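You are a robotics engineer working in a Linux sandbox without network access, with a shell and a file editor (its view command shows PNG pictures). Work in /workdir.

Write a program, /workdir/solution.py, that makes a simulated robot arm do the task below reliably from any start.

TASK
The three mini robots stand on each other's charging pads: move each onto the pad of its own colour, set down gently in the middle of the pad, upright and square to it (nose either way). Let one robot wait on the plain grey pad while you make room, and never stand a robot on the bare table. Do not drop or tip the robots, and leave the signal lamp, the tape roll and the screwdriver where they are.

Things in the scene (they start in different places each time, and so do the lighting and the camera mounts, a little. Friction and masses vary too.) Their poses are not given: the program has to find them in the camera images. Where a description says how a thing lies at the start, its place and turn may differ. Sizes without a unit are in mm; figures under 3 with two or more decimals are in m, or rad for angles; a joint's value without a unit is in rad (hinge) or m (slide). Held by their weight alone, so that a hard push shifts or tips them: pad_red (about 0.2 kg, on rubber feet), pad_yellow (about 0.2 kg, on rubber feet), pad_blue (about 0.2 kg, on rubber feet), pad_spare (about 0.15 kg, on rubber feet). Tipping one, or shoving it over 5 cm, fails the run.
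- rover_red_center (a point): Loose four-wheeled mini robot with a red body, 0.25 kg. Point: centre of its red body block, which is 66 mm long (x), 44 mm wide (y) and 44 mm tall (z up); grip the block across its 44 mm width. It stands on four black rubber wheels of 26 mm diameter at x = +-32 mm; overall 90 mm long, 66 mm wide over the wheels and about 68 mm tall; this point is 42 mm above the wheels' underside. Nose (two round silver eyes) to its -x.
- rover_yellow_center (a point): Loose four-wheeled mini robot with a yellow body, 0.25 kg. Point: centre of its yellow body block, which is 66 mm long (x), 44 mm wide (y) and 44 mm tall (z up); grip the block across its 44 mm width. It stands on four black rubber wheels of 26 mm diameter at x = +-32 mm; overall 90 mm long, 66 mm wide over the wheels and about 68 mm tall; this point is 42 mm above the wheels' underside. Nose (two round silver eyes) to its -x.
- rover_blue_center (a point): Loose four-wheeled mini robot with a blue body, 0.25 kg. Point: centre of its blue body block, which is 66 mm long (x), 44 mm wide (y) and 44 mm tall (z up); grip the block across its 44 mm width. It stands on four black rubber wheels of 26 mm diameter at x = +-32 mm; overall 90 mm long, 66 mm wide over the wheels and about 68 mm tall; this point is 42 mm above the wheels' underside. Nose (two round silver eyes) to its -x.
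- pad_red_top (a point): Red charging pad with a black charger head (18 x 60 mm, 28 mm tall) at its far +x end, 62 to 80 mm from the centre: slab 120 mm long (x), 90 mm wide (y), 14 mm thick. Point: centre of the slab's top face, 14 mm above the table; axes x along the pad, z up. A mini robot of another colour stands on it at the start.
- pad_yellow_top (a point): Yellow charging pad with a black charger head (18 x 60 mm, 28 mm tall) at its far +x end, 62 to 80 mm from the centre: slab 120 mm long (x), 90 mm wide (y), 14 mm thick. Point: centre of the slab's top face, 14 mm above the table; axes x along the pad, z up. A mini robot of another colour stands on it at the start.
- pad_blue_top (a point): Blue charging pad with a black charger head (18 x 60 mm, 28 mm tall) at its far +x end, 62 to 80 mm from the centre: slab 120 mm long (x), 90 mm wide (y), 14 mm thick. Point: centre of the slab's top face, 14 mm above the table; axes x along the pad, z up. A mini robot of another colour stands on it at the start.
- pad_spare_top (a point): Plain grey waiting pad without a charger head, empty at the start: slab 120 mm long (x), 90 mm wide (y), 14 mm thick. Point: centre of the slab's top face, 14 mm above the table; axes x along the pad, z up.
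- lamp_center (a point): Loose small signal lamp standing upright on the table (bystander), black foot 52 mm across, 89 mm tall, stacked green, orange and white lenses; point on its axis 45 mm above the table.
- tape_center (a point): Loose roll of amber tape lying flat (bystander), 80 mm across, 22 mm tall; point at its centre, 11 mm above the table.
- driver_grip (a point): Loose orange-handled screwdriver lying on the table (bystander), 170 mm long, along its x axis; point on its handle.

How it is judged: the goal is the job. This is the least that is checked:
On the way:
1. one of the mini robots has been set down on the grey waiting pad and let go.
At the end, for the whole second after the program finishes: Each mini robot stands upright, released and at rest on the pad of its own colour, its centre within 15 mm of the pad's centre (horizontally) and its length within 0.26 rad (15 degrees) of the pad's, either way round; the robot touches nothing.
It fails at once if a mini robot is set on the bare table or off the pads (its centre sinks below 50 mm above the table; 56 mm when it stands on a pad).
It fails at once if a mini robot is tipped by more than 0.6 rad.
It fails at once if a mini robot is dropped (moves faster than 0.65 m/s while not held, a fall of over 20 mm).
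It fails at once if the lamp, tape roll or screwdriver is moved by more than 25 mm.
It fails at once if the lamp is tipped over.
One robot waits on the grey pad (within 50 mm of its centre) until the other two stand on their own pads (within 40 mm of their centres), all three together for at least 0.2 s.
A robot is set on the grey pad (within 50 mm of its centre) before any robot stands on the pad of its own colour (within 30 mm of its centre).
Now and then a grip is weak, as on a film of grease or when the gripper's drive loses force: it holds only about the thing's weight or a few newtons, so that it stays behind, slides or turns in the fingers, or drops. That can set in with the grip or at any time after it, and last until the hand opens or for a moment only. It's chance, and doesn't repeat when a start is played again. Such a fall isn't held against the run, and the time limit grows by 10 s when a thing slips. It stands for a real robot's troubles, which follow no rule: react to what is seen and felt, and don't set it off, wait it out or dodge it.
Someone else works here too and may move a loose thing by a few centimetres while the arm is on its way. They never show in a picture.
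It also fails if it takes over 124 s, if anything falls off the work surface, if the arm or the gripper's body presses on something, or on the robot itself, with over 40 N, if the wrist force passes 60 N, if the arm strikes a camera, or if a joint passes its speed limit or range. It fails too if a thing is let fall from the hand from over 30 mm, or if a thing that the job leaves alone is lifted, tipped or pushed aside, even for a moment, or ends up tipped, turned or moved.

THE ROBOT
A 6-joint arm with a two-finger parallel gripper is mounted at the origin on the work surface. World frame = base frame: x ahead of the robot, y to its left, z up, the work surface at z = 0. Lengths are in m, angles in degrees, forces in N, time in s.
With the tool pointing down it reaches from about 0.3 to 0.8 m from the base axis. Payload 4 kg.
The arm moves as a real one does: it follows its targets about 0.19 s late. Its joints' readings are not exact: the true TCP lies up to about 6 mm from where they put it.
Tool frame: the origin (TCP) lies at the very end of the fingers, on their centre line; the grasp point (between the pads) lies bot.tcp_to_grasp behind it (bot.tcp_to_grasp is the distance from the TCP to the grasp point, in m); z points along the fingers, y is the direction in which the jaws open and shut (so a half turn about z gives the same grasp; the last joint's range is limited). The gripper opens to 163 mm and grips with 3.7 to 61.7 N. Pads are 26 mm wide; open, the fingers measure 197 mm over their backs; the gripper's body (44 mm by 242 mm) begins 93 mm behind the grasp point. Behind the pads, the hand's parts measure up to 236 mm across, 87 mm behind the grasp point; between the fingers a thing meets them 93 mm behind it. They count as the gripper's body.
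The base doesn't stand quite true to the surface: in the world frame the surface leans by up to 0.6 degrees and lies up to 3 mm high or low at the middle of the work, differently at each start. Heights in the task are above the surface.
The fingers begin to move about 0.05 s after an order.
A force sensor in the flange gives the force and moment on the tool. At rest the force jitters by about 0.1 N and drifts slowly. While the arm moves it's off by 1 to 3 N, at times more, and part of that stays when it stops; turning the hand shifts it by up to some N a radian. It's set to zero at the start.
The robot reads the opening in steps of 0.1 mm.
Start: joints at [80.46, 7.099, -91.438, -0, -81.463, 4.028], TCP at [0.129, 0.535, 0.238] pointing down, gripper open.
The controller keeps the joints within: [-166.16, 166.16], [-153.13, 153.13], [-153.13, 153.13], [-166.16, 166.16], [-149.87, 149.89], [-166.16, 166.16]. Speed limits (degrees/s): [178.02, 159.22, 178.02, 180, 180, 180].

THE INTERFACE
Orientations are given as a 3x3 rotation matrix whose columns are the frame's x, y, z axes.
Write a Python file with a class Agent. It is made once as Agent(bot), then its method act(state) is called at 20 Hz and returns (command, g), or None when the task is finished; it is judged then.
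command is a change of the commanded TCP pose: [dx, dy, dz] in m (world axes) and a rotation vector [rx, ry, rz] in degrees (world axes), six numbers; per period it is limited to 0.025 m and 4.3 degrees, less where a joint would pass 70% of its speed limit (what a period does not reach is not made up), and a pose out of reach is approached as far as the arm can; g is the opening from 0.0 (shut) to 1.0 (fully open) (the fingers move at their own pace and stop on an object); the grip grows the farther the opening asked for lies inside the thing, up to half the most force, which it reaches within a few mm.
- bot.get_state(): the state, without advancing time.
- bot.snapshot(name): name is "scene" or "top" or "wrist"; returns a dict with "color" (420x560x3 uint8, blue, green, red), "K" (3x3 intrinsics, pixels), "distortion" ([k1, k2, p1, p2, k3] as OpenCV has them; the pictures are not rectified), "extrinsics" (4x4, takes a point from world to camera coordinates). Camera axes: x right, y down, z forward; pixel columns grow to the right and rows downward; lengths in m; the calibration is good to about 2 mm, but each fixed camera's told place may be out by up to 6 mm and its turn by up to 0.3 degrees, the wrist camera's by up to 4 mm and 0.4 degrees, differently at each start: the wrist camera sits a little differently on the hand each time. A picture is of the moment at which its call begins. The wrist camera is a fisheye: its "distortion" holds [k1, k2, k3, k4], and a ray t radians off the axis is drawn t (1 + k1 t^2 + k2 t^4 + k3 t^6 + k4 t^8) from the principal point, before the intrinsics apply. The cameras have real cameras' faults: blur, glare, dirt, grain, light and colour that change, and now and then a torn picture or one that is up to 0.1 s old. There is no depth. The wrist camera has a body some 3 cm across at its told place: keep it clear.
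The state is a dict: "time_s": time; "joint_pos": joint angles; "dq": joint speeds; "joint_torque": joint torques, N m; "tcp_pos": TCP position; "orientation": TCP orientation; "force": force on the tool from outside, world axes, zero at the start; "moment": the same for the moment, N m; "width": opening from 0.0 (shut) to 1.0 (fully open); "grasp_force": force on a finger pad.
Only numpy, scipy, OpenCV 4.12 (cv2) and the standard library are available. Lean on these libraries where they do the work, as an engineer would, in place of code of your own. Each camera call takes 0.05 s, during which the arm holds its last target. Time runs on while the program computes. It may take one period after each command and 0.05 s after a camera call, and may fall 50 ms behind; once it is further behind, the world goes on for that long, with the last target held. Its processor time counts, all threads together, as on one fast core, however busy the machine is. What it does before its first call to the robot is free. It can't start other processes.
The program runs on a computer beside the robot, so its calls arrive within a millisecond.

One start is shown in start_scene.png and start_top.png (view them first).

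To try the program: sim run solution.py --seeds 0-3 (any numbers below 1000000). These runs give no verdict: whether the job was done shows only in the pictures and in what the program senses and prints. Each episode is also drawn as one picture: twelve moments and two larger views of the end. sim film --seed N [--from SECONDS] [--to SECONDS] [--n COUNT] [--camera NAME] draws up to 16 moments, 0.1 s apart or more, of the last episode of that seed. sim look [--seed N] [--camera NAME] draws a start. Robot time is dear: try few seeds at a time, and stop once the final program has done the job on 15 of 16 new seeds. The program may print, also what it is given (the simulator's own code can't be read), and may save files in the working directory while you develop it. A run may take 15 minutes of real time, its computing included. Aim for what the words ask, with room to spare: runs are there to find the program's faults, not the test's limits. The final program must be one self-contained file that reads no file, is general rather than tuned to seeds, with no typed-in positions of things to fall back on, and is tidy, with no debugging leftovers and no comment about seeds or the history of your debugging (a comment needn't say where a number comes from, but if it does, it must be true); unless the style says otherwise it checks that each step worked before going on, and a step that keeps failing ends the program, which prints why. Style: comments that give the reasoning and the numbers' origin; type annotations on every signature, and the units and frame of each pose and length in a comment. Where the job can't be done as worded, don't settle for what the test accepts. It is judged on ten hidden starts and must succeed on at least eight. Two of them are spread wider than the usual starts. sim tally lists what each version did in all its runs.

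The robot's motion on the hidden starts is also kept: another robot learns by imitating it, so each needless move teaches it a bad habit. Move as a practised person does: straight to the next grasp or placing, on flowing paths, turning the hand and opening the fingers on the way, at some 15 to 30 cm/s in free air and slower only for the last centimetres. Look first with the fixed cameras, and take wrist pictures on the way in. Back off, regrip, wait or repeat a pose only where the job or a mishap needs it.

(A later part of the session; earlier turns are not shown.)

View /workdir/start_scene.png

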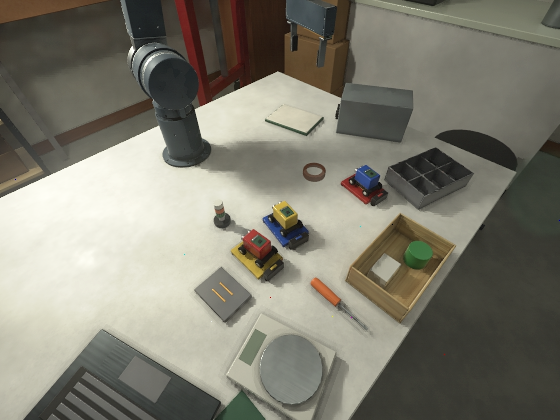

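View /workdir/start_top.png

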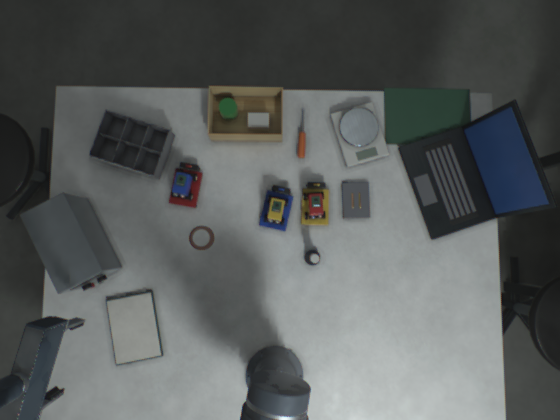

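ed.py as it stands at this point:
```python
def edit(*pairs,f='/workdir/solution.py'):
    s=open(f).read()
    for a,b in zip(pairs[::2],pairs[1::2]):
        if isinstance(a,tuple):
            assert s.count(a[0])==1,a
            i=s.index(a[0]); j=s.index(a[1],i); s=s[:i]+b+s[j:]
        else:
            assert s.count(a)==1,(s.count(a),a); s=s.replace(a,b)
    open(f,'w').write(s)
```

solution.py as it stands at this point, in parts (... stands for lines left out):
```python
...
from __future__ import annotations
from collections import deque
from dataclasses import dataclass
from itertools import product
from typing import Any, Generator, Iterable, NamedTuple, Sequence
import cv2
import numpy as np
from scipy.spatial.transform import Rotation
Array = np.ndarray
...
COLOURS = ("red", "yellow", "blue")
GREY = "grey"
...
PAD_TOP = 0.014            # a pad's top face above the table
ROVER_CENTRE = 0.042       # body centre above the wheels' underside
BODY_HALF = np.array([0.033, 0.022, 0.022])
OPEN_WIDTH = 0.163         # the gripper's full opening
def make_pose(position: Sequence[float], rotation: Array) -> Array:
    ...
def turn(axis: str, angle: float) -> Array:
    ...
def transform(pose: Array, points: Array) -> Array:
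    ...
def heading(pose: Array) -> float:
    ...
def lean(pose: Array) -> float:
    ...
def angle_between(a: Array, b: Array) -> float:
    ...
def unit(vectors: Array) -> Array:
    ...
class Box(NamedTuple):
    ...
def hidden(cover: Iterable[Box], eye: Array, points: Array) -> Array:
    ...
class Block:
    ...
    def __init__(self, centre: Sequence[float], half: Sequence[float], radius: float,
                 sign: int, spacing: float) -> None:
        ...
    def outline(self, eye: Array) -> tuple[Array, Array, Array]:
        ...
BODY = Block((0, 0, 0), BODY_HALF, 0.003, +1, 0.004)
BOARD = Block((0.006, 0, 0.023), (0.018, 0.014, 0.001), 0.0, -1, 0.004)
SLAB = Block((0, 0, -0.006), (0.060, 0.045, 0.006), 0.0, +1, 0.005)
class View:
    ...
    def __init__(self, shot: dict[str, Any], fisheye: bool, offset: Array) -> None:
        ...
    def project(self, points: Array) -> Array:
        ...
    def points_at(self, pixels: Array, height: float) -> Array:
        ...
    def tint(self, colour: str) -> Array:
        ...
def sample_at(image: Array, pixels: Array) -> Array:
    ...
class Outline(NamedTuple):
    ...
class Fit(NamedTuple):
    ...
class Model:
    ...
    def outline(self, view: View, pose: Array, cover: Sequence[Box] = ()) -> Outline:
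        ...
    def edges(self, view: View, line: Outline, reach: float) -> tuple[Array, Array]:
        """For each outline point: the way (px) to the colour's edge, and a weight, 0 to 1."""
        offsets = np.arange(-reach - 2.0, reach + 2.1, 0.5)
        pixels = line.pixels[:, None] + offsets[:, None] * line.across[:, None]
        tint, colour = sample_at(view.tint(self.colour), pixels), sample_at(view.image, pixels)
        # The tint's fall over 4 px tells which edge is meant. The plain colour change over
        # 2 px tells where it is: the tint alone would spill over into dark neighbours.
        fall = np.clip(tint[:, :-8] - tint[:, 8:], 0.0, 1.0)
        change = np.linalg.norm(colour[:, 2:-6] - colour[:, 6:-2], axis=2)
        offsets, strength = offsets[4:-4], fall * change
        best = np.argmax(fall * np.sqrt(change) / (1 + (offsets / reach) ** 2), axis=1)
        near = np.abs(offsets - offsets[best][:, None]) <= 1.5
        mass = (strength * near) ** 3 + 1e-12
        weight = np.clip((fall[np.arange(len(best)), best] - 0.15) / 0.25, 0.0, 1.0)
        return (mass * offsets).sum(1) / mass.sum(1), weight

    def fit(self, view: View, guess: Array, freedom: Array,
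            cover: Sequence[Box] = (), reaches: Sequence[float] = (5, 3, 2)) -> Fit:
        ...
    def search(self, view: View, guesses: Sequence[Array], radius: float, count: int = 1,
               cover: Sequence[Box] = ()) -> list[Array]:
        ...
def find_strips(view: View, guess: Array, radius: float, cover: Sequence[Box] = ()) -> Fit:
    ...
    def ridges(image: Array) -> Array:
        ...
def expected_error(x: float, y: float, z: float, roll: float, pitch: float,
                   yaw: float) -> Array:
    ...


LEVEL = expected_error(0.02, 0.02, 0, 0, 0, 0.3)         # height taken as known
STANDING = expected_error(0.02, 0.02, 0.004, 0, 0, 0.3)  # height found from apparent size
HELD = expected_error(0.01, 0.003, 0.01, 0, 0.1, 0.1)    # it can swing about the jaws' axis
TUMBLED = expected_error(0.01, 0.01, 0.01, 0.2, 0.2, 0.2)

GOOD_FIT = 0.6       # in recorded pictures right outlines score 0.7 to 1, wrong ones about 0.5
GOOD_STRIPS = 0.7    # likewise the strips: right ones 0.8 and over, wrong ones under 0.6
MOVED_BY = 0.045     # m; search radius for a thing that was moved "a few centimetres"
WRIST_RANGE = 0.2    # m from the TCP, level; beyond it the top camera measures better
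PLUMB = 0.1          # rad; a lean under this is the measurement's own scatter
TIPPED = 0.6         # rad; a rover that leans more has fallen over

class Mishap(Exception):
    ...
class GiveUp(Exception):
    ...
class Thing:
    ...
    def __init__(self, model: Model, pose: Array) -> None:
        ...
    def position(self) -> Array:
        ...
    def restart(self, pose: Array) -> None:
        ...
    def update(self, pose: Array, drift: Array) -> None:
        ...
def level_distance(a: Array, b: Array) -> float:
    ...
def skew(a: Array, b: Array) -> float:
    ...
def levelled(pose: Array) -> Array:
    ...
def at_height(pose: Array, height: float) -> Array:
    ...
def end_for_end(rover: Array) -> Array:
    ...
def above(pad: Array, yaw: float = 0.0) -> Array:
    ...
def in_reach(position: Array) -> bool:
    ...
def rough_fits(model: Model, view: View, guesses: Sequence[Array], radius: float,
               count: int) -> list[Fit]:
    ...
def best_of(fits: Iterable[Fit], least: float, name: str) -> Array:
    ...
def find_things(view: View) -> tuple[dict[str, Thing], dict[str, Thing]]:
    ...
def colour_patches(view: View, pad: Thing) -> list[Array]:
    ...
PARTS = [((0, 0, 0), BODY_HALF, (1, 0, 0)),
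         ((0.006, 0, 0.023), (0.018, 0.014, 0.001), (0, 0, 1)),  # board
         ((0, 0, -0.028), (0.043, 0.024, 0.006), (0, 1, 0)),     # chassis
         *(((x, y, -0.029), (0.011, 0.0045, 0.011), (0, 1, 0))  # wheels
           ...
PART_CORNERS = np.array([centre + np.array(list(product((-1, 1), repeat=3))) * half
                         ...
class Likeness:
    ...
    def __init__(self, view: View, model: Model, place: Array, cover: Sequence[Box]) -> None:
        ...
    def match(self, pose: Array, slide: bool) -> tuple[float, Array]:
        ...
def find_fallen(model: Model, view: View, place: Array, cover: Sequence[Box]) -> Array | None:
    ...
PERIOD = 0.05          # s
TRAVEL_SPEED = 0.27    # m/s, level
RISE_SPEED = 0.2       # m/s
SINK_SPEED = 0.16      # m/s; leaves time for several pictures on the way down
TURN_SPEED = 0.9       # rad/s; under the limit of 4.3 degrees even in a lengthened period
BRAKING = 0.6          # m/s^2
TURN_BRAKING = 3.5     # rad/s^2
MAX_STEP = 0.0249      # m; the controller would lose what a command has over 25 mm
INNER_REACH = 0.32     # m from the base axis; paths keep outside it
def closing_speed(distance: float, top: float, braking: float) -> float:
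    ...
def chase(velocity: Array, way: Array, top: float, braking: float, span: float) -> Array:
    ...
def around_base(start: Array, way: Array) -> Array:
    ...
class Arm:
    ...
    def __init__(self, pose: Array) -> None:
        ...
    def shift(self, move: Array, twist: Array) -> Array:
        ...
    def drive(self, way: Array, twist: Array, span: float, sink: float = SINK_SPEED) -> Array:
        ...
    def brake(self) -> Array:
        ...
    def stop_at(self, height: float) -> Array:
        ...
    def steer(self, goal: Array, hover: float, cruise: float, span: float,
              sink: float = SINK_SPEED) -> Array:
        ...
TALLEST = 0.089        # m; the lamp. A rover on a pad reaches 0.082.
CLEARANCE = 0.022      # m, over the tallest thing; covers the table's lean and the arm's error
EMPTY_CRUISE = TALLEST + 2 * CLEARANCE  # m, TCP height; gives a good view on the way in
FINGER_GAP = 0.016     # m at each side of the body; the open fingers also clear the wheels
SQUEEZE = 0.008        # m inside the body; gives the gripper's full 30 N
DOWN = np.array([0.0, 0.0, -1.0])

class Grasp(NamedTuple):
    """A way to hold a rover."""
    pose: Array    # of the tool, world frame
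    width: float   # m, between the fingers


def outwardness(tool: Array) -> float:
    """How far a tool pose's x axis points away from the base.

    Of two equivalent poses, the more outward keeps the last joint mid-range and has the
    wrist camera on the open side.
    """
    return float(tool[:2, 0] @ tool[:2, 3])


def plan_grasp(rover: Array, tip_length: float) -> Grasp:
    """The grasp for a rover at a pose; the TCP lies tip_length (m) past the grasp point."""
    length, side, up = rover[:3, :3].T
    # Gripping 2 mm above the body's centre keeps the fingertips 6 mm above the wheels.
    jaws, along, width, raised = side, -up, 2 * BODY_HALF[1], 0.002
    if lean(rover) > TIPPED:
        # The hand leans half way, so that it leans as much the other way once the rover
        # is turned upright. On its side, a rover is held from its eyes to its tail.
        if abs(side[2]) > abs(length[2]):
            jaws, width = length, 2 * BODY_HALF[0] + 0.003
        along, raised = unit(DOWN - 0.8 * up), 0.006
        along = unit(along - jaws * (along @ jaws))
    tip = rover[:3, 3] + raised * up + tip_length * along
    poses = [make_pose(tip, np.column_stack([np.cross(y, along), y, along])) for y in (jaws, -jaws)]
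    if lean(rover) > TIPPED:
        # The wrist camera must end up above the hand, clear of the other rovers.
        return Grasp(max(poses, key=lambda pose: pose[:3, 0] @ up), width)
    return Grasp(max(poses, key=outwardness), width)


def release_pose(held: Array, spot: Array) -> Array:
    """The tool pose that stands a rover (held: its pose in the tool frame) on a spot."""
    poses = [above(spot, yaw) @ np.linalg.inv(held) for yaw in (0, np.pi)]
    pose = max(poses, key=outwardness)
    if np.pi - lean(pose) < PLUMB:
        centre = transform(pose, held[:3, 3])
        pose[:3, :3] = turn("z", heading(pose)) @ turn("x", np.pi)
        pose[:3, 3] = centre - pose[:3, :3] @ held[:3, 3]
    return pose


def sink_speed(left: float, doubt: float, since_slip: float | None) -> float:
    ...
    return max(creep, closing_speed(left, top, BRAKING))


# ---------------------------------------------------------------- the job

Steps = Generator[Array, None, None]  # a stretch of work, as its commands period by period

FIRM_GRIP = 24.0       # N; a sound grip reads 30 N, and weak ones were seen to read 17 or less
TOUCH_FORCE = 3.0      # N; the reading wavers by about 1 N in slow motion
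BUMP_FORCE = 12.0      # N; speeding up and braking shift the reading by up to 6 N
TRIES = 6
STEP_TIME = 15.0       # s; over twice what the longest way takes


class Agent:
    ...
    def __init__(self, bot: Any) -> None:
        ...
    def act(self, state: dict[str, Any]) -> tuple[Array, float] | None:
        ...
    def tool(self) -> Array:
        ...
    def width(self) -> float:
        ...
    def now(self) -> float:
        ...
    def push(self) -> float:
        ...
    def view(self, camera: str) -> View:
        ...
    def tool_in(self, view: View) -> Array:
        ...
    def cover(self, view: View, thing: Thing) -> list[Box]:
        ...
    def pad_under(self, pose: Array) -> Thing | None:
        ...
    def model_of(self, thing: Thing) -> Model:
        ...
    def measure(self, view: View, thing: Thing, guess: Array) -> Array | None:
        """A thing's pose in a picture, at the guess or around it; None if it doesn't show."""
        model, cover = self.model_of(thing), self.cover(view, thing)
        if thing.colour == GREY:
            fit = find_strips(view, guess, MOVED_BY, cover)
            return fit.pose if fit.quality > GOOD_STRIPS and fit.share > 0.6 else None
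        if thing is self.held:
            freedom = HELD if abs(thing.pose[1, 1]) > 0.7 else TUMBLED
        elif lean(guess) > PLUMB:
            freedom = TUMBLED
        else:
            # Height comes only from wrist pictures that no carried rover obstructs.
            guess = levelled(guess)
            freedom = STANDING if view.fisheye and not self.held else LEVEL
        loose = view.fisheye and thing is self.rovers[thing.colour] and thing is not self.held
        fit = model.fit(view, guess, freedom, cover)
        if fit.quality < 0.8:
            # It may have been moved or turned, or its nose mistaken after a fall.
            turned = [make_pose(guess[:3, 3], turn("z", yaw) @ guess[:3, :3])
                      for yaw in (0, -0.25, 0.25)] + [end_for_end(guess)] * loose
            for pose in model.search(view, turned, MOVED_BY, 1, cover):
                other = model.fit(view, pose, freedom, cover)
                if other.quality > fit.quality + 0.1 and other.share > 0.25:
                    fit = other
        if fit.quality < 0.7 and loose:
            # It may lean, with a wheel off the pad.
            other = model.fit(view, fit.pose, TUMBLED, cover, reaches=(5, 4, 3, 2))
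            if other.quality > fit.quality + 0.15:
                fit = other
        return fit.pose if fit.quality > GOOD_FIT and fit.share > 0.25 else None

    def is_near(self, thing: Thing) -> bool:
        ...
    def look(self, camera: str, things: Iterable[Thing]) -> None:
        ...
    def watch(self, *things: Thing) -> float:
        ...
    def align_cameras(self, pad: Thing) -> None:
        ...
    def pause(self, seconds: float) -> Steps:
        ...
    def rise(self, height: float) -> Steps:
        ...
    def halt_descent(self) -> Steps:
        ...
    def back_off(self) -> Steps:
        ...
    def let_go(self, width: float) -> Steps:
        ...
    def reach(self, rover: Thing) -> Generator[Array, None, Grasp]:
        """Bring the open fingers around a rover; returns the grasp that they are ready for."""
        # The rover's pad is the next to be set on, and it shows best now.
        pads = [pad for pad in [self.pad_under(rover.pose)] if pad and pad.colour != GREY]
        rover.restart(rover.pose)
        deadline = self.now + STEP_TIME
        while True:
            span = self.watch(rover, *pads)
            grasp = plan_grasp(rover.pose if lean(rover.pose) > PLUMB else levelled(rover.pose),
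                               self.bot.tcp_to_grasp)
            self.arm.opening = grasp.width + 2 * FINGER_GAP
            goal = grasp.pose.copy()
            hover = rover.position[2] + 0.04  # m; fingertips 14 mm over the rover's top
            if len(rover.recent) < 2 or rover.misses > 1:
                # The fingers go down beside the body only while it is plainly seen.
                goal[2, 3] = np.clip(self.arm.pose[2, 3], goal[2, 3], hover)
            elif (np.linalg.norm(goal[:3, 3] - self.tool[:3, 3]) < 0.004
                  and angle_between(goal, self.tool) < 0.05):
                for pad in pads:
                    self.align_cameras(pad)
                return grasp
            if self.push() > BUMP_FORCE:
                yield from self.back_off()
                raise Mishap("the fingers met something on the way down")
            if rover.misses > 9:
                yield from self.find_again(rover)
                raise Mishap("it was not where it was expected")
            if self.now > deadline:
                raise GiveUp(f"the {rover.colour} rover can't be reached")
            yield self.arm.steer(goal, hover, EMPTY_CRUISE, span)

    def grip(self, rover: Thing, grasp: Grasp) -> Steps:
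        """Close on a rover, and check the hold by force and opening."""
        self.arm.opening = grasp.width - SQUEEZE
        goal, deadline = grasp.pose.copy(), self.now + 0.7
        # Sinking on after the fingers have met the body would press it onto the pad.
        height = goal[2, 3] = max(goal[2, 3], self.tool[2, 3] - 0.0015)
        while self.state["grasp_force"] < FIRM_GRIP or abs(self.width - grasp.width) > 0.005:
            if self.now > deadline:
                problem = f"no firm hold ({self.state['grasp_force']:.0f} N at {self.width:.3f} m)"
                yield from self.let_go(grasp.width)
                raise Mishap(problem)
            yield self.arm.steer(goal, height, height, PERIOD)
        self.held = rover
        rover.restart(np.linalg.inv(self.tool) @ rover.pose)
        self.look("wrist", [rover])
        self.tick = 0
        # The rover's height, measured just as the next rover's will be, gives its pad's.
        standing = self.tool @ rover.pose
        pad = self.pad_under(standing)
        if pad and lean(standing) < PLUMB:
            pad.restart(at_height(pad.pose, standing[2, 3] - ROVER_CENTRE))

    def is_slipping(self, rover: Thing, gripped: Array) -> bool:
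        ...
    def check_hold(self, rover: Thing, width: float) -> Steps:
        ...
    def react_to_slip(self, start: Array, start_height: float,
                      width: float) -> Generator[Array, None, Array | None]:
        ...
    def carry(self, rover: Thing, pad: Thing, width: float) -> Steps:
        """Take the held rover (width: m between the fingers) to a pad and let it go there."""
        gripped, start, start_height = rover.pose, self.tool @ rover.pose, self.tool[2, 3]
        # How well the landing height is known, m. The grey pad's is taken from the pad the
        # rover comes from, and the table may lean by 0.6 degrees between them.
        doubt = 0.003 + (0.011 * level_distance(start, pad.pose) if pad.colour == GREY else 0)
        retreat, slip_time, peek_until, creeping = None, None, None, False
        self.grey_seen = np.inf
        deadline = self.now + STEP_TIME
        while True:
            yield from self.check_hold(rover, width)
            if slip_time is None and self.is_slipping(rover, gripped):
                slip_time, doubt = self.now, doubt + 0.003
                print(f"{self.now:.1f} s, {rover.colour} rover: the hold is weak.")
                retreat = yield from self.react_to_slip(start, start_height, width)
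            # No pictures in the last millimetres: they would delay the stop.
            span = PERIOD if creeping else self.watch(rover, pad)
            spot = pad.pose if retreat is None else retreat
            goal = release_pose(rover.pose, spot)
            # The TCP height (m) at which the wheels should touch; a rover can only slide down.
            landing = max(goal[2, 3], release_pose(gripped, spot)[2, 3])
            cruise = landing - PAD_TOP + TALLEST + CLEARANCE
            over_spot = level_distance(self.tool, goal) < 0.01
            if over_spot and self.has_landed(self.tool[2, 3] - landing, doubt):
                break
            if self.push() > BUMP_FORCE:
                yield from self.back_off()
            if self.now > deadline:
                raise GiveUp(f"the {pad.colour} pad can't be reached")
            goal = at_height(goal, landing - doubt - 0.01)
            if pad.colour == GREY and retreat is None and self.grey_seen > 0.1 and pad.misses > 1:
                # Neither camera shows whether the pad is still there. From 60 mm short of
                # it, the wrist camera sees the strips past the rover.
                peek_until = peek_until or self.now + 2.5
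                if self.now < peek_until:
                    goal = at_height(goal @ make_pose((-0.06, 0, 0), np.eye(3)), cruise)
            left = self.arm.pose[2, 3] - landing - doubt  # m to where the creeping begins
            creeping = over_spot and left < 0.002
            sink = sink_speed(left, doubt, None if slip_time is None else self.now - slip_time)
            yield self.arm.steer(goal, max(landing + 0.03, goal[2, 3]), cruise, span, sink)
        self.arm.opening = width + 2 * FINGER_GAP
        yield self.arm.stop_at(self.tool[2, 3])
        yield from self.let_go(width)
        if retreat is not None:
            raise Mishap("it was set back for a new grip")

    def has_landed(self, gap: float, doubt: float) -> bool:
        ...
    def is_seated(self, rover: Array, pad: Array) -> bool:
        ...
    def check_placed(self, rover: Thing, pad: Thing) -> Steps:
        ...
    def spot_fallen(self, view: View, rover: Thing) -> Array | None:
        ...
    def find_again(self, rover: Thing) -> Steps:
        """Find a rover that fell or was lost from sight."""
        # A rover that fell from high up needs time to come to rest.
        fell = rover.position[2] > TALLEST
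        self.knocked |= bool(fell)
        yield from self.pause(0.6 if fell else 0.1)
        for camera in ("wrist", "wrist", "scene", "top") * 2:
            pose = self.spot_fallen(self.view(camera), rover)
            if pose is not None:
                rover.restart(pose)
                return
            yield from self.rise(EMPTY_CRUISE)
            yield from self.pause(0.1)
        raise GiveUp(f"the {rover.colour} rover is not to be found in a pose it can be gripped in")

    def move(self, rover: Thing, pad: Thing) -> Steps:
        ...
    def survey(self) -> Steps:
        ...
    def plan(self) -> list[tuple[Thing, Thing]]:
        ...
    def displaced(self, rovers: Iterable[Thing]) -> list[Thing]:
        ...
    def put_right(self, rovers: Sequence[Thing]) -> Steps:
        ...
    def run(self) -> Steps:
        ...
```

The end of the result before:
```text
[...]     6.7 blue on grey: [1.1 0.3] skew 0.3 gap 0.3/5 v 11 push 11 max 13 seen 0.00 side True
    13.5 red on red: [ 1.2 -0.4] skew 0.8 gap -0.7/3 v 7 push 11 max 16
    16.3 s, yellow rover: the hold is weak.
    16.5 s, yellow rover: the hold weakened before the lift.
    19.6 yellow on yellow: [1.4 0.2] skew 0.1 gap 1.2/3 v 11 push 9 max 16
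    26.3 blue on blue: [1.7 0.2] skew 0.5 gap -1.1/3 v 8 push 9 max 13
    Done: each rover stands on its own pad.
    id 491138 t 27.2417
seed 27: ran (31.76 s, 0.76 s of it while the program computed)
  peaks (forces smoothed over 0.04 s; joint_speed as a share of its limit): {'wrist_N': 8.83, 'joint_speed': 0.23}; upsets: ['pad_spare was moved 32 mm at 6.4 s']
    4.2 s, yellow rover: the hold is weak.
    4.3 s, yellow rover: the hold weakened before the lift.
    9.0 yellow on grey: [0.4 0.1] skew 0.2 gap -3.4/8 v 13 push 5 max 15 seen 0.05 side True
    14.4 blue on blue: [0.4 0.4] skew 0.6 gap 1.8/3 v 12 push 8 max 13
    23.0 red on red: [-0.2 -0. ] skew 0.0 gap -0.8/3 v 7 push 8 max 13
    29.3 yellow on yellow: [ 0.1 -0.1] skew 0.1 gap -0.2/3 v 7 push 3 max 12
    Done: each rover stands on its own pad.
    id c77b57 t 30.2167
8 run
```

```bash
cd /workdir; python3 an.py c0629c m 16 22 | tail -32;  python3 an.py c0629c i 19.3 21.5; python3 an.py 9d350f s 17.8 19.8; python3 an.py 9d350f s 10.3 12
```

View /workdir/m.png

```text
16.12 wrist tcp [491.1  59.1 103.7] rover blue H [-0.3  1.5 -8.5] [-9.2  0.1  0. ] 
16.27 wrist tcp [493.7  49.8 129.8] rover blue H [-0.2  1.5 -9. ] [-7.1 -0.2  0.1] 
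16.42 wrist tcp [499.2  23.1 146.5] rover blue H [-0.2  1.5 -9. ] [-5.5 -0.3  0. ] 
16.57 wrist tcp [507.  -13.9 155.5] rover blue H [-0.2  1.5 -9. ] [-5.1 -0.3  0. ] 
16.72 wrist tcp [514.3 -53.3 157.3] rover blue H [-0.1  1.6 -9.3] [-4.6 -0.2  0. ] 
16.87 wrist tcp [521.8 -93.  157.3] rover blue H [-0.3  1.5 -8.9] [-4.9 -0.4 -0. ] 
17.02 wrist tcp [ 529.6 -132.8  157.5] rover blue H [-0.2  1.4 -9. ] [-4.9 -0.1 -0. ] 
17.02 wrist tcp [ 529.6 -132.8  157.5] pad blue   [ 567.6 -324.8   24.3] [-5.4 -0.   0. ] 
17.17 wrist tcp [ 537.3 -172.5  157.7] rover blue H [-0.1  1.4 -9.3] [-4.9 -0.2 -0.1] 
17.17 wrist tcp [ 537.3 -172.5  157.7] pad blue   [ 567.4 -324.2   24.3] [-5.3 -0.   0. ] 
17.32 wrist tcp [ 545.5 -212.2  157.8] rover blue H [-0.2  1.4 -9. ] [-5.2 -0.4 -0.1] 
17.32 wrist tcp [ 545.5 -212.2  157.8] pad blue   [ 567.2 -323.6   24.3] [-5.2 -0.   0. ] 
17.47 wrist tcp [ 553.7 -251.3  157.8] rover blue H [-0.1  1.4 -9.4] [-5.4 -0.4 -0.1] 
17.47 wrist tcp [ 553.7 -251.3  157.8] pad blue   [ 567.  -323.1   24.3] [-5.6 -0.   0. ] 
17.62 wrist tcp [ 560.8 -284.2  154.6] rover blue H [-0.1  1.4 -9.5] [-5.6 -0.4 -0.1] 
17.62 wrist tcp [ 560.8 -284.2  154.6] pad blue   [ 565.8 -322.7   24.3] [-5.4  0.   0. ] 
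17.77 wrist tcp [ 564.2 -305.9  138.7] rover blue H [-0.1  1.4 -9.5] [-5.5 -0.2 -0.1] 
17.77 wrist tcp [ 564.2 -305.9  138.7] pad blue   [ 565.2 -322.3   24.3] [-5.2  0.   0. ] 
17.92 wrist tcp [ 566.1 -316.9  114.2] rover blue H [  0.3   1.4 -10.6] [-4.9  0.  -0. ] 
17.92 wrist tcp [ 566.1 -316.9  114.2] pad blue   [ 564.9 -322.7   24.3] [-4.8  0.   0. ] 
18.07 wrist tcp [ 567.6 -320.9   91.6] rover blue H [ 0.2  1.4 -9.9] [-5.2 -0.3 -0.1] 
18.07 wrist tcp [ 567.6 -320.9   91.6] pad blue   [ 564.9 -322.8   24.3] [-4.7  0.   0. ] 
19.12 wrist tcp [ 565.2 -321.4   57.5] rover blue   [ 565.1 -322.7   66.3] [-4.8  0.   0. ] MISS
19.22 wrist tcp [ 565.2 -321.4   57.5] rover blue   [ 565.1 -322.7   66.3] [-4.8  0.   0. ] MISS
19.32 wrist tcp [ 565.2 -321.4   57.5] rover blue   [ 565.1 -322.7   66.3] [-4.8  0.   0. ] MISS
19.52 wrist tcp [ 565.2 -321.4   57.5] rover blue   [ 565.1 -322.7   66.3] [-4.8  0.   0. ] MISS
21.27 wrist tcp [ 564.8 -321.1  130.9] rover blue   [ 564.3 -322.9   62.4] [-4.2 -0.  -0. ] 
21.82 wrist tcp [ 589.  -274.4  133.9] rover red   [679.1 -97.8  67.2] [-3.8  0.  -0. ] 
21.97 wrist tcp [ 606.1 -242.2  136. ] rover red   [679.  -97.4  65.4] [-3.1  0.  -0. ] 
17.84 [585.8 -48.6  52.5] [586.2 -48.6  52.5] 36 54.7 0.0 [ 0.1 -2.6  0.5] 0ms
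17.89 [585.8 -48.6  52.5] [586.2 -48.5  52.6] 36 45.1 1.2 [1.8 4.4 0.1] 0ms
17.94 [585.8 -48.6  57.6] [586.2 -48.7  52.6] 36 43.8 30.8 [-0.2 -2.5  0.9] 12ms
18.04 [585.8 -48.6  67.7] [586.2 -48.7  52.6] 36 43.8 30.8 [-0.2 -2.3  1. ] 12ms
18.14 [585.8 -48.6  82.7] [585.8 -48.7  52.7] 36 43.8 30.8 [-0. -3. -3.] 0ms
18.19 [585.8 -48.6  97.7] [584.5 -48.7  53.5] 36 43.8 30.8 [ 0.4 -1.9 -3.1] 12ms
18.29 [585.8 -48.6 112.7] [581.  -48.6  61.9] 36 43.8 24.9 [-2.4 -1.9 -4.3] 0ms
18.34 [585.8 -48.6  87.8] [581.9 -48.6  70. ] 36 43.8 23.5 [-1.2 -3.1 -3.4] 0ms
18.39 [587.9 -49.1  86.9] [583.  -48.7  80.1] 36 43.6 23.3 [-1.1 -2.4 -2.5] 16ms
18.49 [589.3 -49.4 101.3] [588.6 -48.7  96.3] 76 37.1 0.0 [ 0.8 -2.7  3.3] 0ms
18.54 [589.3 -49.4 101.3] [588.9 -48.8  96.8] 76 36.4 0.0 [ 0.1 -2.7 -0.2] 0ms
18.59 [589.3 -49.4 101.3] [588.4 -48.8  95.4] 76 40.7 0.0 [-0.6 -2.2 -0.3] 0ms
18.64 [589.3 -49.4 101.3] [587.4 -49.   94.6] 76 48.5 0.0 [-0.7 -1.8  0.3] 0ms
18.69 [589.3 -49.4 101.3] [587.  -49.2  95.5] 76 57.7 0.0 [-0.5 -2.4  0.1] 0ms
18.74 [589.3 -49.4 101.3] [587.8 -49.4  97.4] 76 67.3 0.0 [ 0.4 -1.3 -0.1] 0ms
18.79 [589.3 -49.4 101.3] [588.9 -49.5  99. ] 76 73.0 0.0 [-0.  -3.4 -0.5] 0ms
18.84 [584.4 -49.4 100.2] [589.4 -49.5  99.9] 76 74.9 0.0 [-0.1 -2.8  0.2] 13ms
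18.94 [581.6 -49.3  99.7] [589.1 -49.5 100.2] 76 75.8 0.0 [-0.5 -2.9 -0.2] 14ms
19.04 [580.6 -49.3  99.6] [588.9 -49.5 101. ] 76 76.0 0.0 [ 0.7 -3.   0.1] 1ms
19.09 [580.4 -49.3  94.5] [587.7 -49.5 101.4] 76 76.0 0.0 [ 0.4 -2.8 -0.3] 23ms
19.19 [580.4 -49.3  84.3] [583.6 -49.4 101. ] 76 76.0 0.0 [ 0.7 -2.2  0.1] 0ms
19.24 [580.4 -49.3  72.3] [582.2 -49.4 100.6] 76 76.0 0.0 [ 0.1 -2.4  0.7] 17ms
19.34 [580.4 -49.3  63.2] [582.2 -49.4  96.6] 76 76.0 0.0 [-0.4 -2.9  1.9] 0ms
19.39 [580.4 -49.3  56.8] [582.3 -49.4  92.8] 76 76.0 0.0 [ 0.5 -2.9  2.5] 20ms
19.49 [580.4 -49.3  52.9] [582.2 -49.4  79.6] 76 76.0 0.0 [ 0.1 -1.8  0.6] 0ms
19.54 [580.6 -49.3  51. ] [580.9 -49.4  72.1] 76 76.0 0.0 [-0.8 -2.7  0. ] 22ms
19.64 [580.6 -49.3  50.5] [579.3 -49.3  59.8] 76 76.0 0.0 [-0.3 -3.1  0.8] 0ms
19.69 [580.6 -49.   50.8] [579.1 -49.3  56. ] 76 76.0 0.0 [ 0.8 -3.5  0.4] 16ms
19.79 [580.6 -49.   50.9] [579.8 -49.3  52.5] 36 76.0 0.0 [ 0.7 -3.   0.9] 0ms
10.34 [ 556.6 -221.8   59.5] [ 556.8 -221.9   54.4] 36 43.8 30.8 [ 0.5 -2.3  0.1] 12ms
10.44 [ 556.6 -221.8   69.7] [ 556.8 -221.9   54.4] 36 43.8 30.8 [ 0.8 -2.8  0.3] 10ms
10.54 [ 556.6 -221.8   54.4] [ 556.8 -221.9   54.8] 76 43.9 17.0 [ 1.5 -2.9 -1.4] 0ms
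10.59 [ 556.6 -221.8   54.4] [ 555.9 -221.6   56. ] 76 43.9 16.3 [ 1.1 -1.8 -2.1] 0ms
10.64 [ 556.6 -221.8   54.4] [ 555.1 -221.3   57.9] 76 48.2 0.0 [ 0.2 -1.4  0.7] 0ms
10.69 [ 555.6 -222.5   54.6] [ 555.4 -221.5   58.8] 76 56.0 0.0 [ 0.8 -2.   0.6] 0ms
10.74 [ 556.2 -222.5   54.6] [ 555.6 -221.5   58.8] 76 65.1 0.0 [ 0.4 -1.9  0.7] 14ms
10.84 [ 556.2 -222.5   54.6] [ 556.9 -222.    58.1] 76 74.7 0.0 [-0.3 -1.9  0.3] 1ms
10.89 [ 555.8 -222.5   53.2] [ 557.1 -222.    57.6] 76 75.6 0.0 [ 0.3 -2.1  0.4] 16ms
10.99 [ 555.7 -222.5   54.2] [ 557.  -222.    56.5] 36 76.0 0.0 [-0.4 -1.8  0.8] 0ms
11.04 [ 555.7 -222.5   54.6] [ 557. -222.   56.] 36 76.0 0.0 [-0.3 -2.   0.8] 1ms
11.09 [ 555.7 -222.5   54.9] [ 557.  -222.    55.6] 36 71.7 0.0 [ 0.3 -2.1  0.8] 0ms
11.14 [ 555.7 -222.5   55. ] [ 556.9 -221.9   55.3] 36 63.9 0.0 [ 0.2 -2.1  0.5] 0ms
11.19 [ 555.7 -222.5   55. ] [ 556.6 -221.9   55. ] 36 54.7 0.0 [ 0.1 -2.   0.4] 0ms
11.24 [ 555.7 -222.5   55. ] [ 556.4 -221.8   54.8] 36 45.1 0.0 [ 0.3 -1.8  0.7] 0ms
11.29 [ 555.7 -222.5   60.1] [ 556.4 -221.8   54.8] 36 43.8 30.8 [ 0.9 -1.9  2.9] 13ms
11.39 [ 555.7 -222.5   70.2] [ 556.4 -221.8   54.9] 36 43.8 30.8 [ 1.2 -1.9  3. ] 13ms
11.49 [ 555.7 -222.5   85.2] [ 556.2 -221.7   55. ] 36 43.8 30.8 [ 0.4 -1.9 -2.9] 0ms
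11.54 [ 555.7 -222.5  100.2] [ 555.  -221.3   56. ] 36 43.8 30.8 [ 1.5 -1.3 -4. ] 11ms
11.64 [ 555.1 -217.5  115.1] [ 551.5 -220.2   64.2] 36 43.8 30.8 [-0.5 -1.8 -5.1] 0ms
11.69 [ 554.  -207.4  127.1] [ 552.  -220.5   72.2] 36 43.8 30.8 [ 1.2 -0.7 -5. ] 13ms
11.79 [ 552.4 -192.3  136.2] [ 553.8 -221.1   93.4] 36 43.8 30.8 [ 0.7 -3.8 -1.3] 0ms
11.84 [ 550.1 -172.2  142.5] [ 554.6 -220.7  103.7] 36 43.8 30.8 [ 1.7 -4.2 -1.4] 9ms
11.94 [ 547.9 -152.1  146.4] [ 554.6 -211.5  121.9] 36 43.8 30.8 [-0.3 -2.1 -1.5] 0ms
11.99 [ 545.6 -132.   148.3] [ 555.1 -204.4  130. ] 36 43.8 30.8 [ 0.5 -3.2 -1. ] 23ms
```

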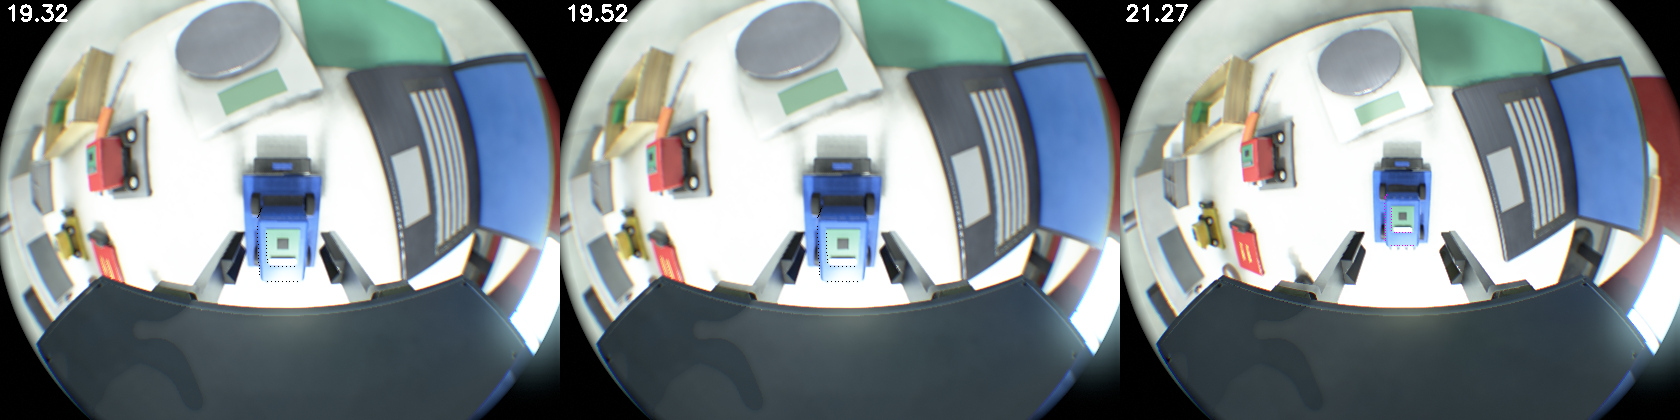

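```bash
cd /workdir; cat > t6.py <<'E'
import importlib,sys,pickle,glob,numpy as np,cv2
S=importlib.import_module(sys.argv[1]); globals().update({k:v for k,v in vars(S).items() if not k.startswith('__')})
np.set_printoptions(precision=2,suppress=True,linewidth=200)
rng=np.random.default_rng(0)
def deg(x,mode):
    x=x.astype('f4')
    if mode=='glare': x=x*1.25+70
    if mode=='dark': x=x*.35+rng.normal(0,5,x.shape)
    return np.clip(x,0,255).astype('u1')
R={}
for f in sorted(glob.glob('data/r_*')):
    if f[7:13] in('518e1d','c0f3ff','dd3738'): continue
    L,I,M=pickle.load(open(f,'rb'))
    pad={}
    for j,m in enumerate(M):
        t,n,k,c,h,T,P,ok,cov=m
        if k=='pad' and ok: pad[c]=P
        if I[n][1]!='wrist' or c==GREY or (not h and level_distance(T,P)>.03): continue
        own=k=='rover' and not h and c in pad and level_distance(pad[c],P)<.02
        if not own and j%5: continue
        cov=[Box(*b) for b in cov]; img=cv2.imdecode(I[n][2]['color'],1)
        mod=Model(c,(SLAB,)) if k=='pad' else Model(c,(BODY,BOARD),[Box(pad[c],(-.063,-.048,-.014),(.063,.048,0))] if own else ())
        for mode in('real','glare','dark'):
            v=View({**I[n][2],'color':deg(img,mode)},True,np.zeros(3))
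            F=mod.fit(v,P,STANDING,cov); 
            if F.share<.25: continue
            a=rng.uniform(0,6.3) if j%2 else 0; W=P@make_pose((.022*np.cos(a),.022*np.sin(a),0),np.eye(3)); G=mod.fit(v,W,STANDING,cov)
            R.setdefault((k,'held' if h else 'own' if own else 'free',mode),[]).append((F.quality,np.linalg.norm(F.pose[:3,3]-P[:3,3])*1e3,G.quality))
for k in sorted(R):
    a=np.array(R[k]); print(k,len(a),'q',np.percentile(a[:,0],[0,5,25,50]),'err',np.percentile(a[:,1],[50,95,100]),'wrong',np.percentile(a[:,2],[50,95,100]))
E
sed 's/- 0.15) \/ 0.25, 0.0, 1.0)/- 0.07) \/ 0.13, 0.0, 1.0)/' solution.py > solv.py; diff solution.py solv.py
(OMP_NUM_THREADS=1 python3 t6.py solution > a.txt &  OMP_NUM_THREADS=1 python3 t6.py solv > b.txt; wait); cat a.txt; echo; cat b.txt
```

```text
256c256
<         weight = np.clip((fall[np.arange(len(best)), best] - 0.15) / 0.25, 0.0, 1.0)
---
>         weight = np.clip((fall[np.arange(len(best)), best] - 0.07) / 0.13, 0.0, 1.0)
('pad', 'free', 'dark') 76 q [0.73 0.82 0.9  0.94] err [0.65 2.24 3.  ] wrong [0.62 0.74 0.95]
('pad', 'free', 'glare') 76 q [0.29 0.4  0.8  0.93] err [ 0.86  4.28 12.21] wrong [0.55 0.72 0.91]
('pad', 'free', 'real') 76 q [0.73 0.88 0.98 1.  ] err [0.21 2.06 3.09] wrong [0.62 0.74 0.96]
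('rover', 'free', 'dark') 54 q [0.53 0.75 0.86 0.89] err [0.4  1.46 1.8 ] wrong [0.22 0.46 0.56]
('rover', 'free', 'glare') 54 q [0.21 0.33 0.76 0.87] err [0.92 1.97 2.44] wrong [0.12 0.58 0.91]
('rover', 'free', 'real') 54 q [0.58 0.78 0.9  0.92] err [0.1  0.84 1.48] wrong [0.28 0.55 0.65]
('rover', 'held', 'dark') 181 q [0.44 0.65 0.78 0.82] err [0.47 1.38 2.56] wrong [0.26 0.4  0.51]
('rover', 'held', 'glare') 181 q [0.16 0.34 0.67 0.78] err [0.95 3.43 6.53] wrong [0.21 0.36 0.64]
('rover', 'held', 'real') 181 q [0.48 0.68 0.82 0.86] err [0.05 0.28 1.34] wrong [0.24 0.42 0.94]
('rover', 'own', 'dark') 56 q [0.56 0.58 0.79 0.82] err [0.72 3.54 4.48] wrong [0.36 0.47 0.55]
('rover', 'own', 'glare') 56 q [0.17 0.24 0.63 0.8 ] err [ 1.65  8.91 10.2 ] wrong [0.27 0.4  0.41]
('rover', 'own', 'real') 56 q [0.58 0.59 0.8  0.82] err [0.44 2.89 4.54] wrong [0.34 0.41 0.44]

('pad', 'free', 'dark') 76 q [0.83 0.87 0.92 0.95] err [0.66 2.24 3.  ] wrong [0.67 0.77 0.98]
('pad', 'free', 'glare') 76 q [0.39 0.64 0.95 1.  ] err [0.88 4.73 9.97] wrong [0.64 0.73 1.  ]
('pad', 'free', 'real') 76 q [0.87 0.95 1.   1.  ] err [0.22 2.04 3.09] wrong [0.66 0.77 0.96]
('rover', 'free', 'dark') 54 q [0.7  0.8  0.88 0.91] err [0.42 1.58 1.8 ] wrong [0.29 0.53 0.61]
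('rover', 'free', 'glare') 54 q [0.34 0.61 0.88 0.92] err [0.98 2.46 6.94] wrong [0.15 0.46 0.92]
('rover', 'free', 'real') 54 q [0.71 0.86 0.91 0.92] err [0.13 0.82 1.32] wrong [0.28 0.56 0.62]
('rover', 'held', 'dark') 181 q [0.62 0.75 0.81 0.84] err [0.5  1.49 4.36] wrong [0.31 0.46 0.54]
('rover', 'held', 'glare') 181 q [0.36 0.5  0.82 0.88] err [0.92 3.03 6.35] wrong [0.24 0.41 0.82]
('rover', 'held', 'real') 181 q [0.64 0.77 0.84 0.88] err [0.08 0.56 1.51] wrong [0.25 0.45 0.69]
('rover', 'own', 'dark') 56 q [0.66 0.7  0.8  0.82] err [0.88 3.56 4.48] wrong [0.43 0.56 0.6 ]
('rover', 'own', 'glare') 56 q [0.12 0.26 0.77 0.83] err [1.81 9.07 9.56] wrong [0.34 0.41 0.42]
('rover', 'own', 'real') 56 q [0.66 0.71 0.8  0.82] err [0.56 2.89 4.54] wrong [0.37 0.44 0.51]
```

```bash
cd /workdir; python3 - <<'E'
from ed import edit
edit("- 0.15) / 0.25, 0.0, 1.0)","- 0.07) / 0.13, 0.0, 1.0)",
"        weight = np.clip((fall","        # Glare can leave a fifth of the full fall, so that much earns the full weight.\n        weight = np.clip((fall",
('def outwardness(','def plan_grasp('),'''def outwardness(tool: Array) -> float:
    """The cosine between a tool pose's x axis and the way out from the base, from above."""
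    return float(unit(tool[:2, 0]) @ unit(tool[:2, 3]))


def handiest(poses: Iterable[Array], hand: Array) -> Array:
    """Of equivalent tool poses, the best to go to from the hand's pose.

    Facing outwards keeps the last joint mid-range and the wrist camera on the open side.
    A slight liking for the hand's own heading stops the choice from wavering.
    """
    return max(poses, key=lambda pose: outwardness(pose) + 0.3 * pose[:3, 0] @ hand[:3, 0])


''',
'''def plan_grasp(rover: Array, tip_length: float) -> Grasp:
    """The grasp for a rover at a pose; the TCP lies tip_length (m) past the grasp point."""''','''def plan_grasp(rover: Array, hand: Array, tip_length: float) -> Grasp:
    """The grasp for a rover at a pose, coming from the hand's pose.

    The TCP lies tip_length (m) past the grasp point.
    """''',
'''        # The wrist camera must end up above the hand, clear of the other rovers.
        return Grasp(max(poses, key=lambda pose: pose[:3, 0] @ up), width)
    return Grasp(max(poses, key=outwardness), width)''','''        # The wrist camera should face the board, and so end up above the hand and clear of
        # the other rovers, unless that brings the last joint near its stop.
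        facing = max(poses, key=lambda pose: pose[:3, 0] @ up)
        if outwardness(facing) > -0.8:
            return Grasp(facing, width)
    return Grasp(handiest(poses, hand), width)''',
'''def release_pose(held: Array, spot: Array) -> Array:
    """The tool pose that stands a rover (held: its pose in the tool frame) on a spot."""
    poses = [above(spot, yaw) @ np.linalg.inv(held) for yaw in (0, np.pi)]
    pose = max(poses, key=outwardness)
''','''def release_pose(held: Array, spot: Array, hand: Array) -> Array:
    """The tool pose, coming from the hand's, that stands a rover on a spot (a pad's pose).

    held is the rover's pose in the tool frame.
    """
    pose = handiest([above(spot, yaw) @ np.linalg.inv(held) for yaw in (0, np.pi)], hand)
''',
"release_pose(rover.pose, spot)","release_pose(rover.pose, spot, self.arm.pose)","release_pose(gripped, spot)","release_pose(gripped, spot, goal)",
"                               self.bot.tcp_to_grasp)","                               self.arm.pose, self.bot.tcp_to_grasp)",
"FIRM_GRIP = 24.0       # N; a sound grip reads 30 N, and weak ones were seen to read 17 or less","FIRM_GRIP = 27.0       # N; a sound grip reads 30 N, and weak ones were seen to read 14 to 25",
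"goal, deadline = grasp.pose.copy(), self.now + 0.7","goal, deadline = grasp.pose.copy(), self.now + 0.5  # closing takes 0.3 s",
'''        loose = view.fisheye and thing is self.rovers[thing.colour] and thing is not self.held
        fit = model.fit(view, guess, freedom, cover)
        if fit.quality < 0.8:
''','''        is_pad = thing is self.pads[thing.colour]
        loose = view.fisheye and not is_pad and thing is not self.held
        fit = model.fit(view, guess, freedom, cover)
        # A pad that was slid along one of its edges still fits with two sides.
        if fit.quality < (0.9 if is_pad else 0.8):
''',
'''        return fit.pose if fit.quality > GOOD_FIT and fit.share > 0.25 else None''','''        # In glare, less evidence does to confirm that a thing is still where it just was.
        stays = thing.recent and np.linalg.norm(fit.pose[:3, 3] - guess[:3, 3]) < 0.003
        return fit.pose if fit.quality > (0.45 if stays else GOOD_FIT) and fit.share > 0.25 else None''',
"right outlines score 0.7 to 1, wrong ones about 0.5","right outlines score 0.65 to 1, wrong rovers less",
"        # A rover that fell from high up needs","        rover.restart(rover.pose)\n        # A rover that fell from high up needs")
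E
python3 - <<'E'
from solution import *
import pickle,glob
for f in sorted(glob.glob('data/s_*')):
    d=pickle.load(open(f,'rb'))
    for mode in (0,1,2):
        s=dict(d['top'][0]); x=s['color'].astype('f4')
        if mode==1: x=x*1.1+40
        if mode==2: x=x*.4+np.random.normal(0,4,x.shape)
        s['color']=np.clip(x,0,255).astype('u1')
        try:
            p,r=find_things(View(s,False,np.zeros(3))); a=np.array([t.position for t in (*p.values(),*r.values())])
            if mode==0: a0=a
            print(round(np.abs(a-a0).max()*1e3,1),end=' ')
        except Mishap as m: print(m,end=' ')
    print(f)
for f in glob.glob('data/r_*'):
    L=pickle.load(open(f,'rb'))[0]; print(sorted({round(l[0]['grasp_force']) for l in L}))
E
cat > pert.txt <<'E'

_B2=Agent
class Agent(_B2):
    "test only: no side view, estimates knocked 3 cm off on the way in, light grip mid-carry"
    def __init__(s,bot):
        s.rng=np.random.default_rng(); s.tg=None; s.n=0; s.light=False; super().__init__(bot)
    def survey(s):
        yield from super().survey(); s.side_view=False
    def reach(s,rover):
        s.tg=rover; s.d=s.rng.uniform(.02,.1); return (yield from super().reach(rover))
    def carry(s,rover,pad,width):
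        s.n+=1; s.tg=pad if pad.colour!=GREY else None; s.d=s.rng.uniform(.02,.08)
        try: yield from super().carry(rover,pad,width)
        finally: s.light=False
    def act(s,st):
        if s.tg and level_distance(s.tg.pose,s.tool)<s.d:
            a=s.rng.uniform(0,6.28); D=make_pose((.03*np.cos(a),.03*np.sin(a),0),turn('z',s.rng.uniform(-.15,.15)))
            s.tg.pose=s.tg.pose@D
            for i in range(len(s.tg.recent)): s.tg.recent[i]=s.tg.recent[i]@D
            s.light=s.held is not None and s.n%2==0; s.tg=None
        r=super().act(st)
        if r and s.light and s.arm.opening<.04: return r[0],.0436/.163
        return r
E
cat solution.py dbg.txt pert.txt > devp.py; sim run devp.py --seeds 2-3
```

```text
0.0 1.9 1.4 data/s_0e61fc.pkl
0.0 0.2 0.4 data/s_115c8f.pkl
0.0 0.2 0.3 data/s_48710c.pkl
0.0 1.3 0.6 data/s_518e1d.pkl
0.0 0.8 0.3 data/s_5cb711.pkl
0.0 0.3 0.3 data/s_6469d9.pkl
0.0 the grey pad is not to be seen 0.3 data/s_727c21.pkl
0.0 0.1 2.0 data/s_85c3da.pkl
0.0 0.1 1.9 data/s_97805e.pkl
0.0 0.2 1.5 data/s_c0f3ff.pkl
0.0 0.3 0.4 data/s_c4403f.pkl
0.0 0.2 0.2 data/s_c45512.pkl
0.0 0.2 1.8 data/s_dd3738.pkl
0.0 0.2 1.8 data/s_e85b5b.pkl
0.0 0.1 2.3 data/s_f72a83.pkl
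[0, 1, 31]
[0, 24, 31]
[0, 31]
[0, 1, 31]
[0, 1, 10, 31]
[0, 30, 31]
[0, 2, 3, 31]
[0, 1, 31]
[0, 2, 3, 31]
[0, 31]
[0, 1, 31]
[0, 31]
[0, 1, 31]
[0, 20, 31]
[0, 1, 2, 3, 8, 9, 16, 17, 23, 25, 31]
[0, 1, 9, 10, 31]
seed 2: ran (31.25 s, 0.8 s of it while the program computed)
  peaks (forces smoothed over 0.04 s; joint_speed as a share of its limit): {'wrist_N': 18.3, 'joint_speed': 0.4}; upsets: ['pad_spare was moved 19 mm at 6.7 s']
  printed:
    9.3 yellow on grey: [ 0.3 -0. ] skew 0.5 gap -8.4/9 v 14 push 18 max 26 seen 0.08 side False
    13.7 s, blue rover: the hold is weak.
    16.4 blue on blue: [1.2 0. ] skew 0.4 gap -0.1/6 v 13 push 4 max 13
    22.0 red on red: [ 0.3 -0.1] skew 0.2 gap -0.4/3 v 8 push 8 max 10
    24.7 s, yellow rover: the hold is weak.
    24.9 s, yellow rover: the hold weakened before the lift.
    28.8 yellow on yellow: [0.6 0.1] skew 0.1 gap -0.1/3 v 8 push 10 max 14
    Done: each rover stands on its own pad.
    id 6469d9 t 29.6667
seed 3: ran (31.84 s, 0.79 s of it while the program computed)
  peaks (forces smoothed over 0.04 s; joint_speed as a share of its limit): {'wrist_N': 14.52, 'joint_speed': 0.48}; upsets: ['pad_spare was moved 25 mm at 6.0 s']
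  printed:
    9.5 yellow on grey: [ 0.4 -0.1] skew 0.2 gap -3.1/9 v 13 push 11 max 25 seen 0.03 side False
    14.3 s, blue rover: the hold is weak.
    16.9 blue on blue: [-0.2 -0.1] skew 0.1 gap -0.1/6 v 13 push 10 max 17
    22.3 red on red: [-0.1 -0.1] skew 0.4 gap -1.0/3 v 6 push 6 max 10
    26.6 s, yellow rover: the hold is weak.
    29.4 yellow on yellow: [-0.5 -2.3] skew 0.5 gap -2.4/6 v 12 push 10 max 15
    Done: each rover stands on its own pad.
    id 85c3da t 30.2583
seed 2 drawn, picture: /workdir/pics/film_44_2.png
seed 3 drawn, picture: /workdir/pics/film_44_3.png
2 run
```

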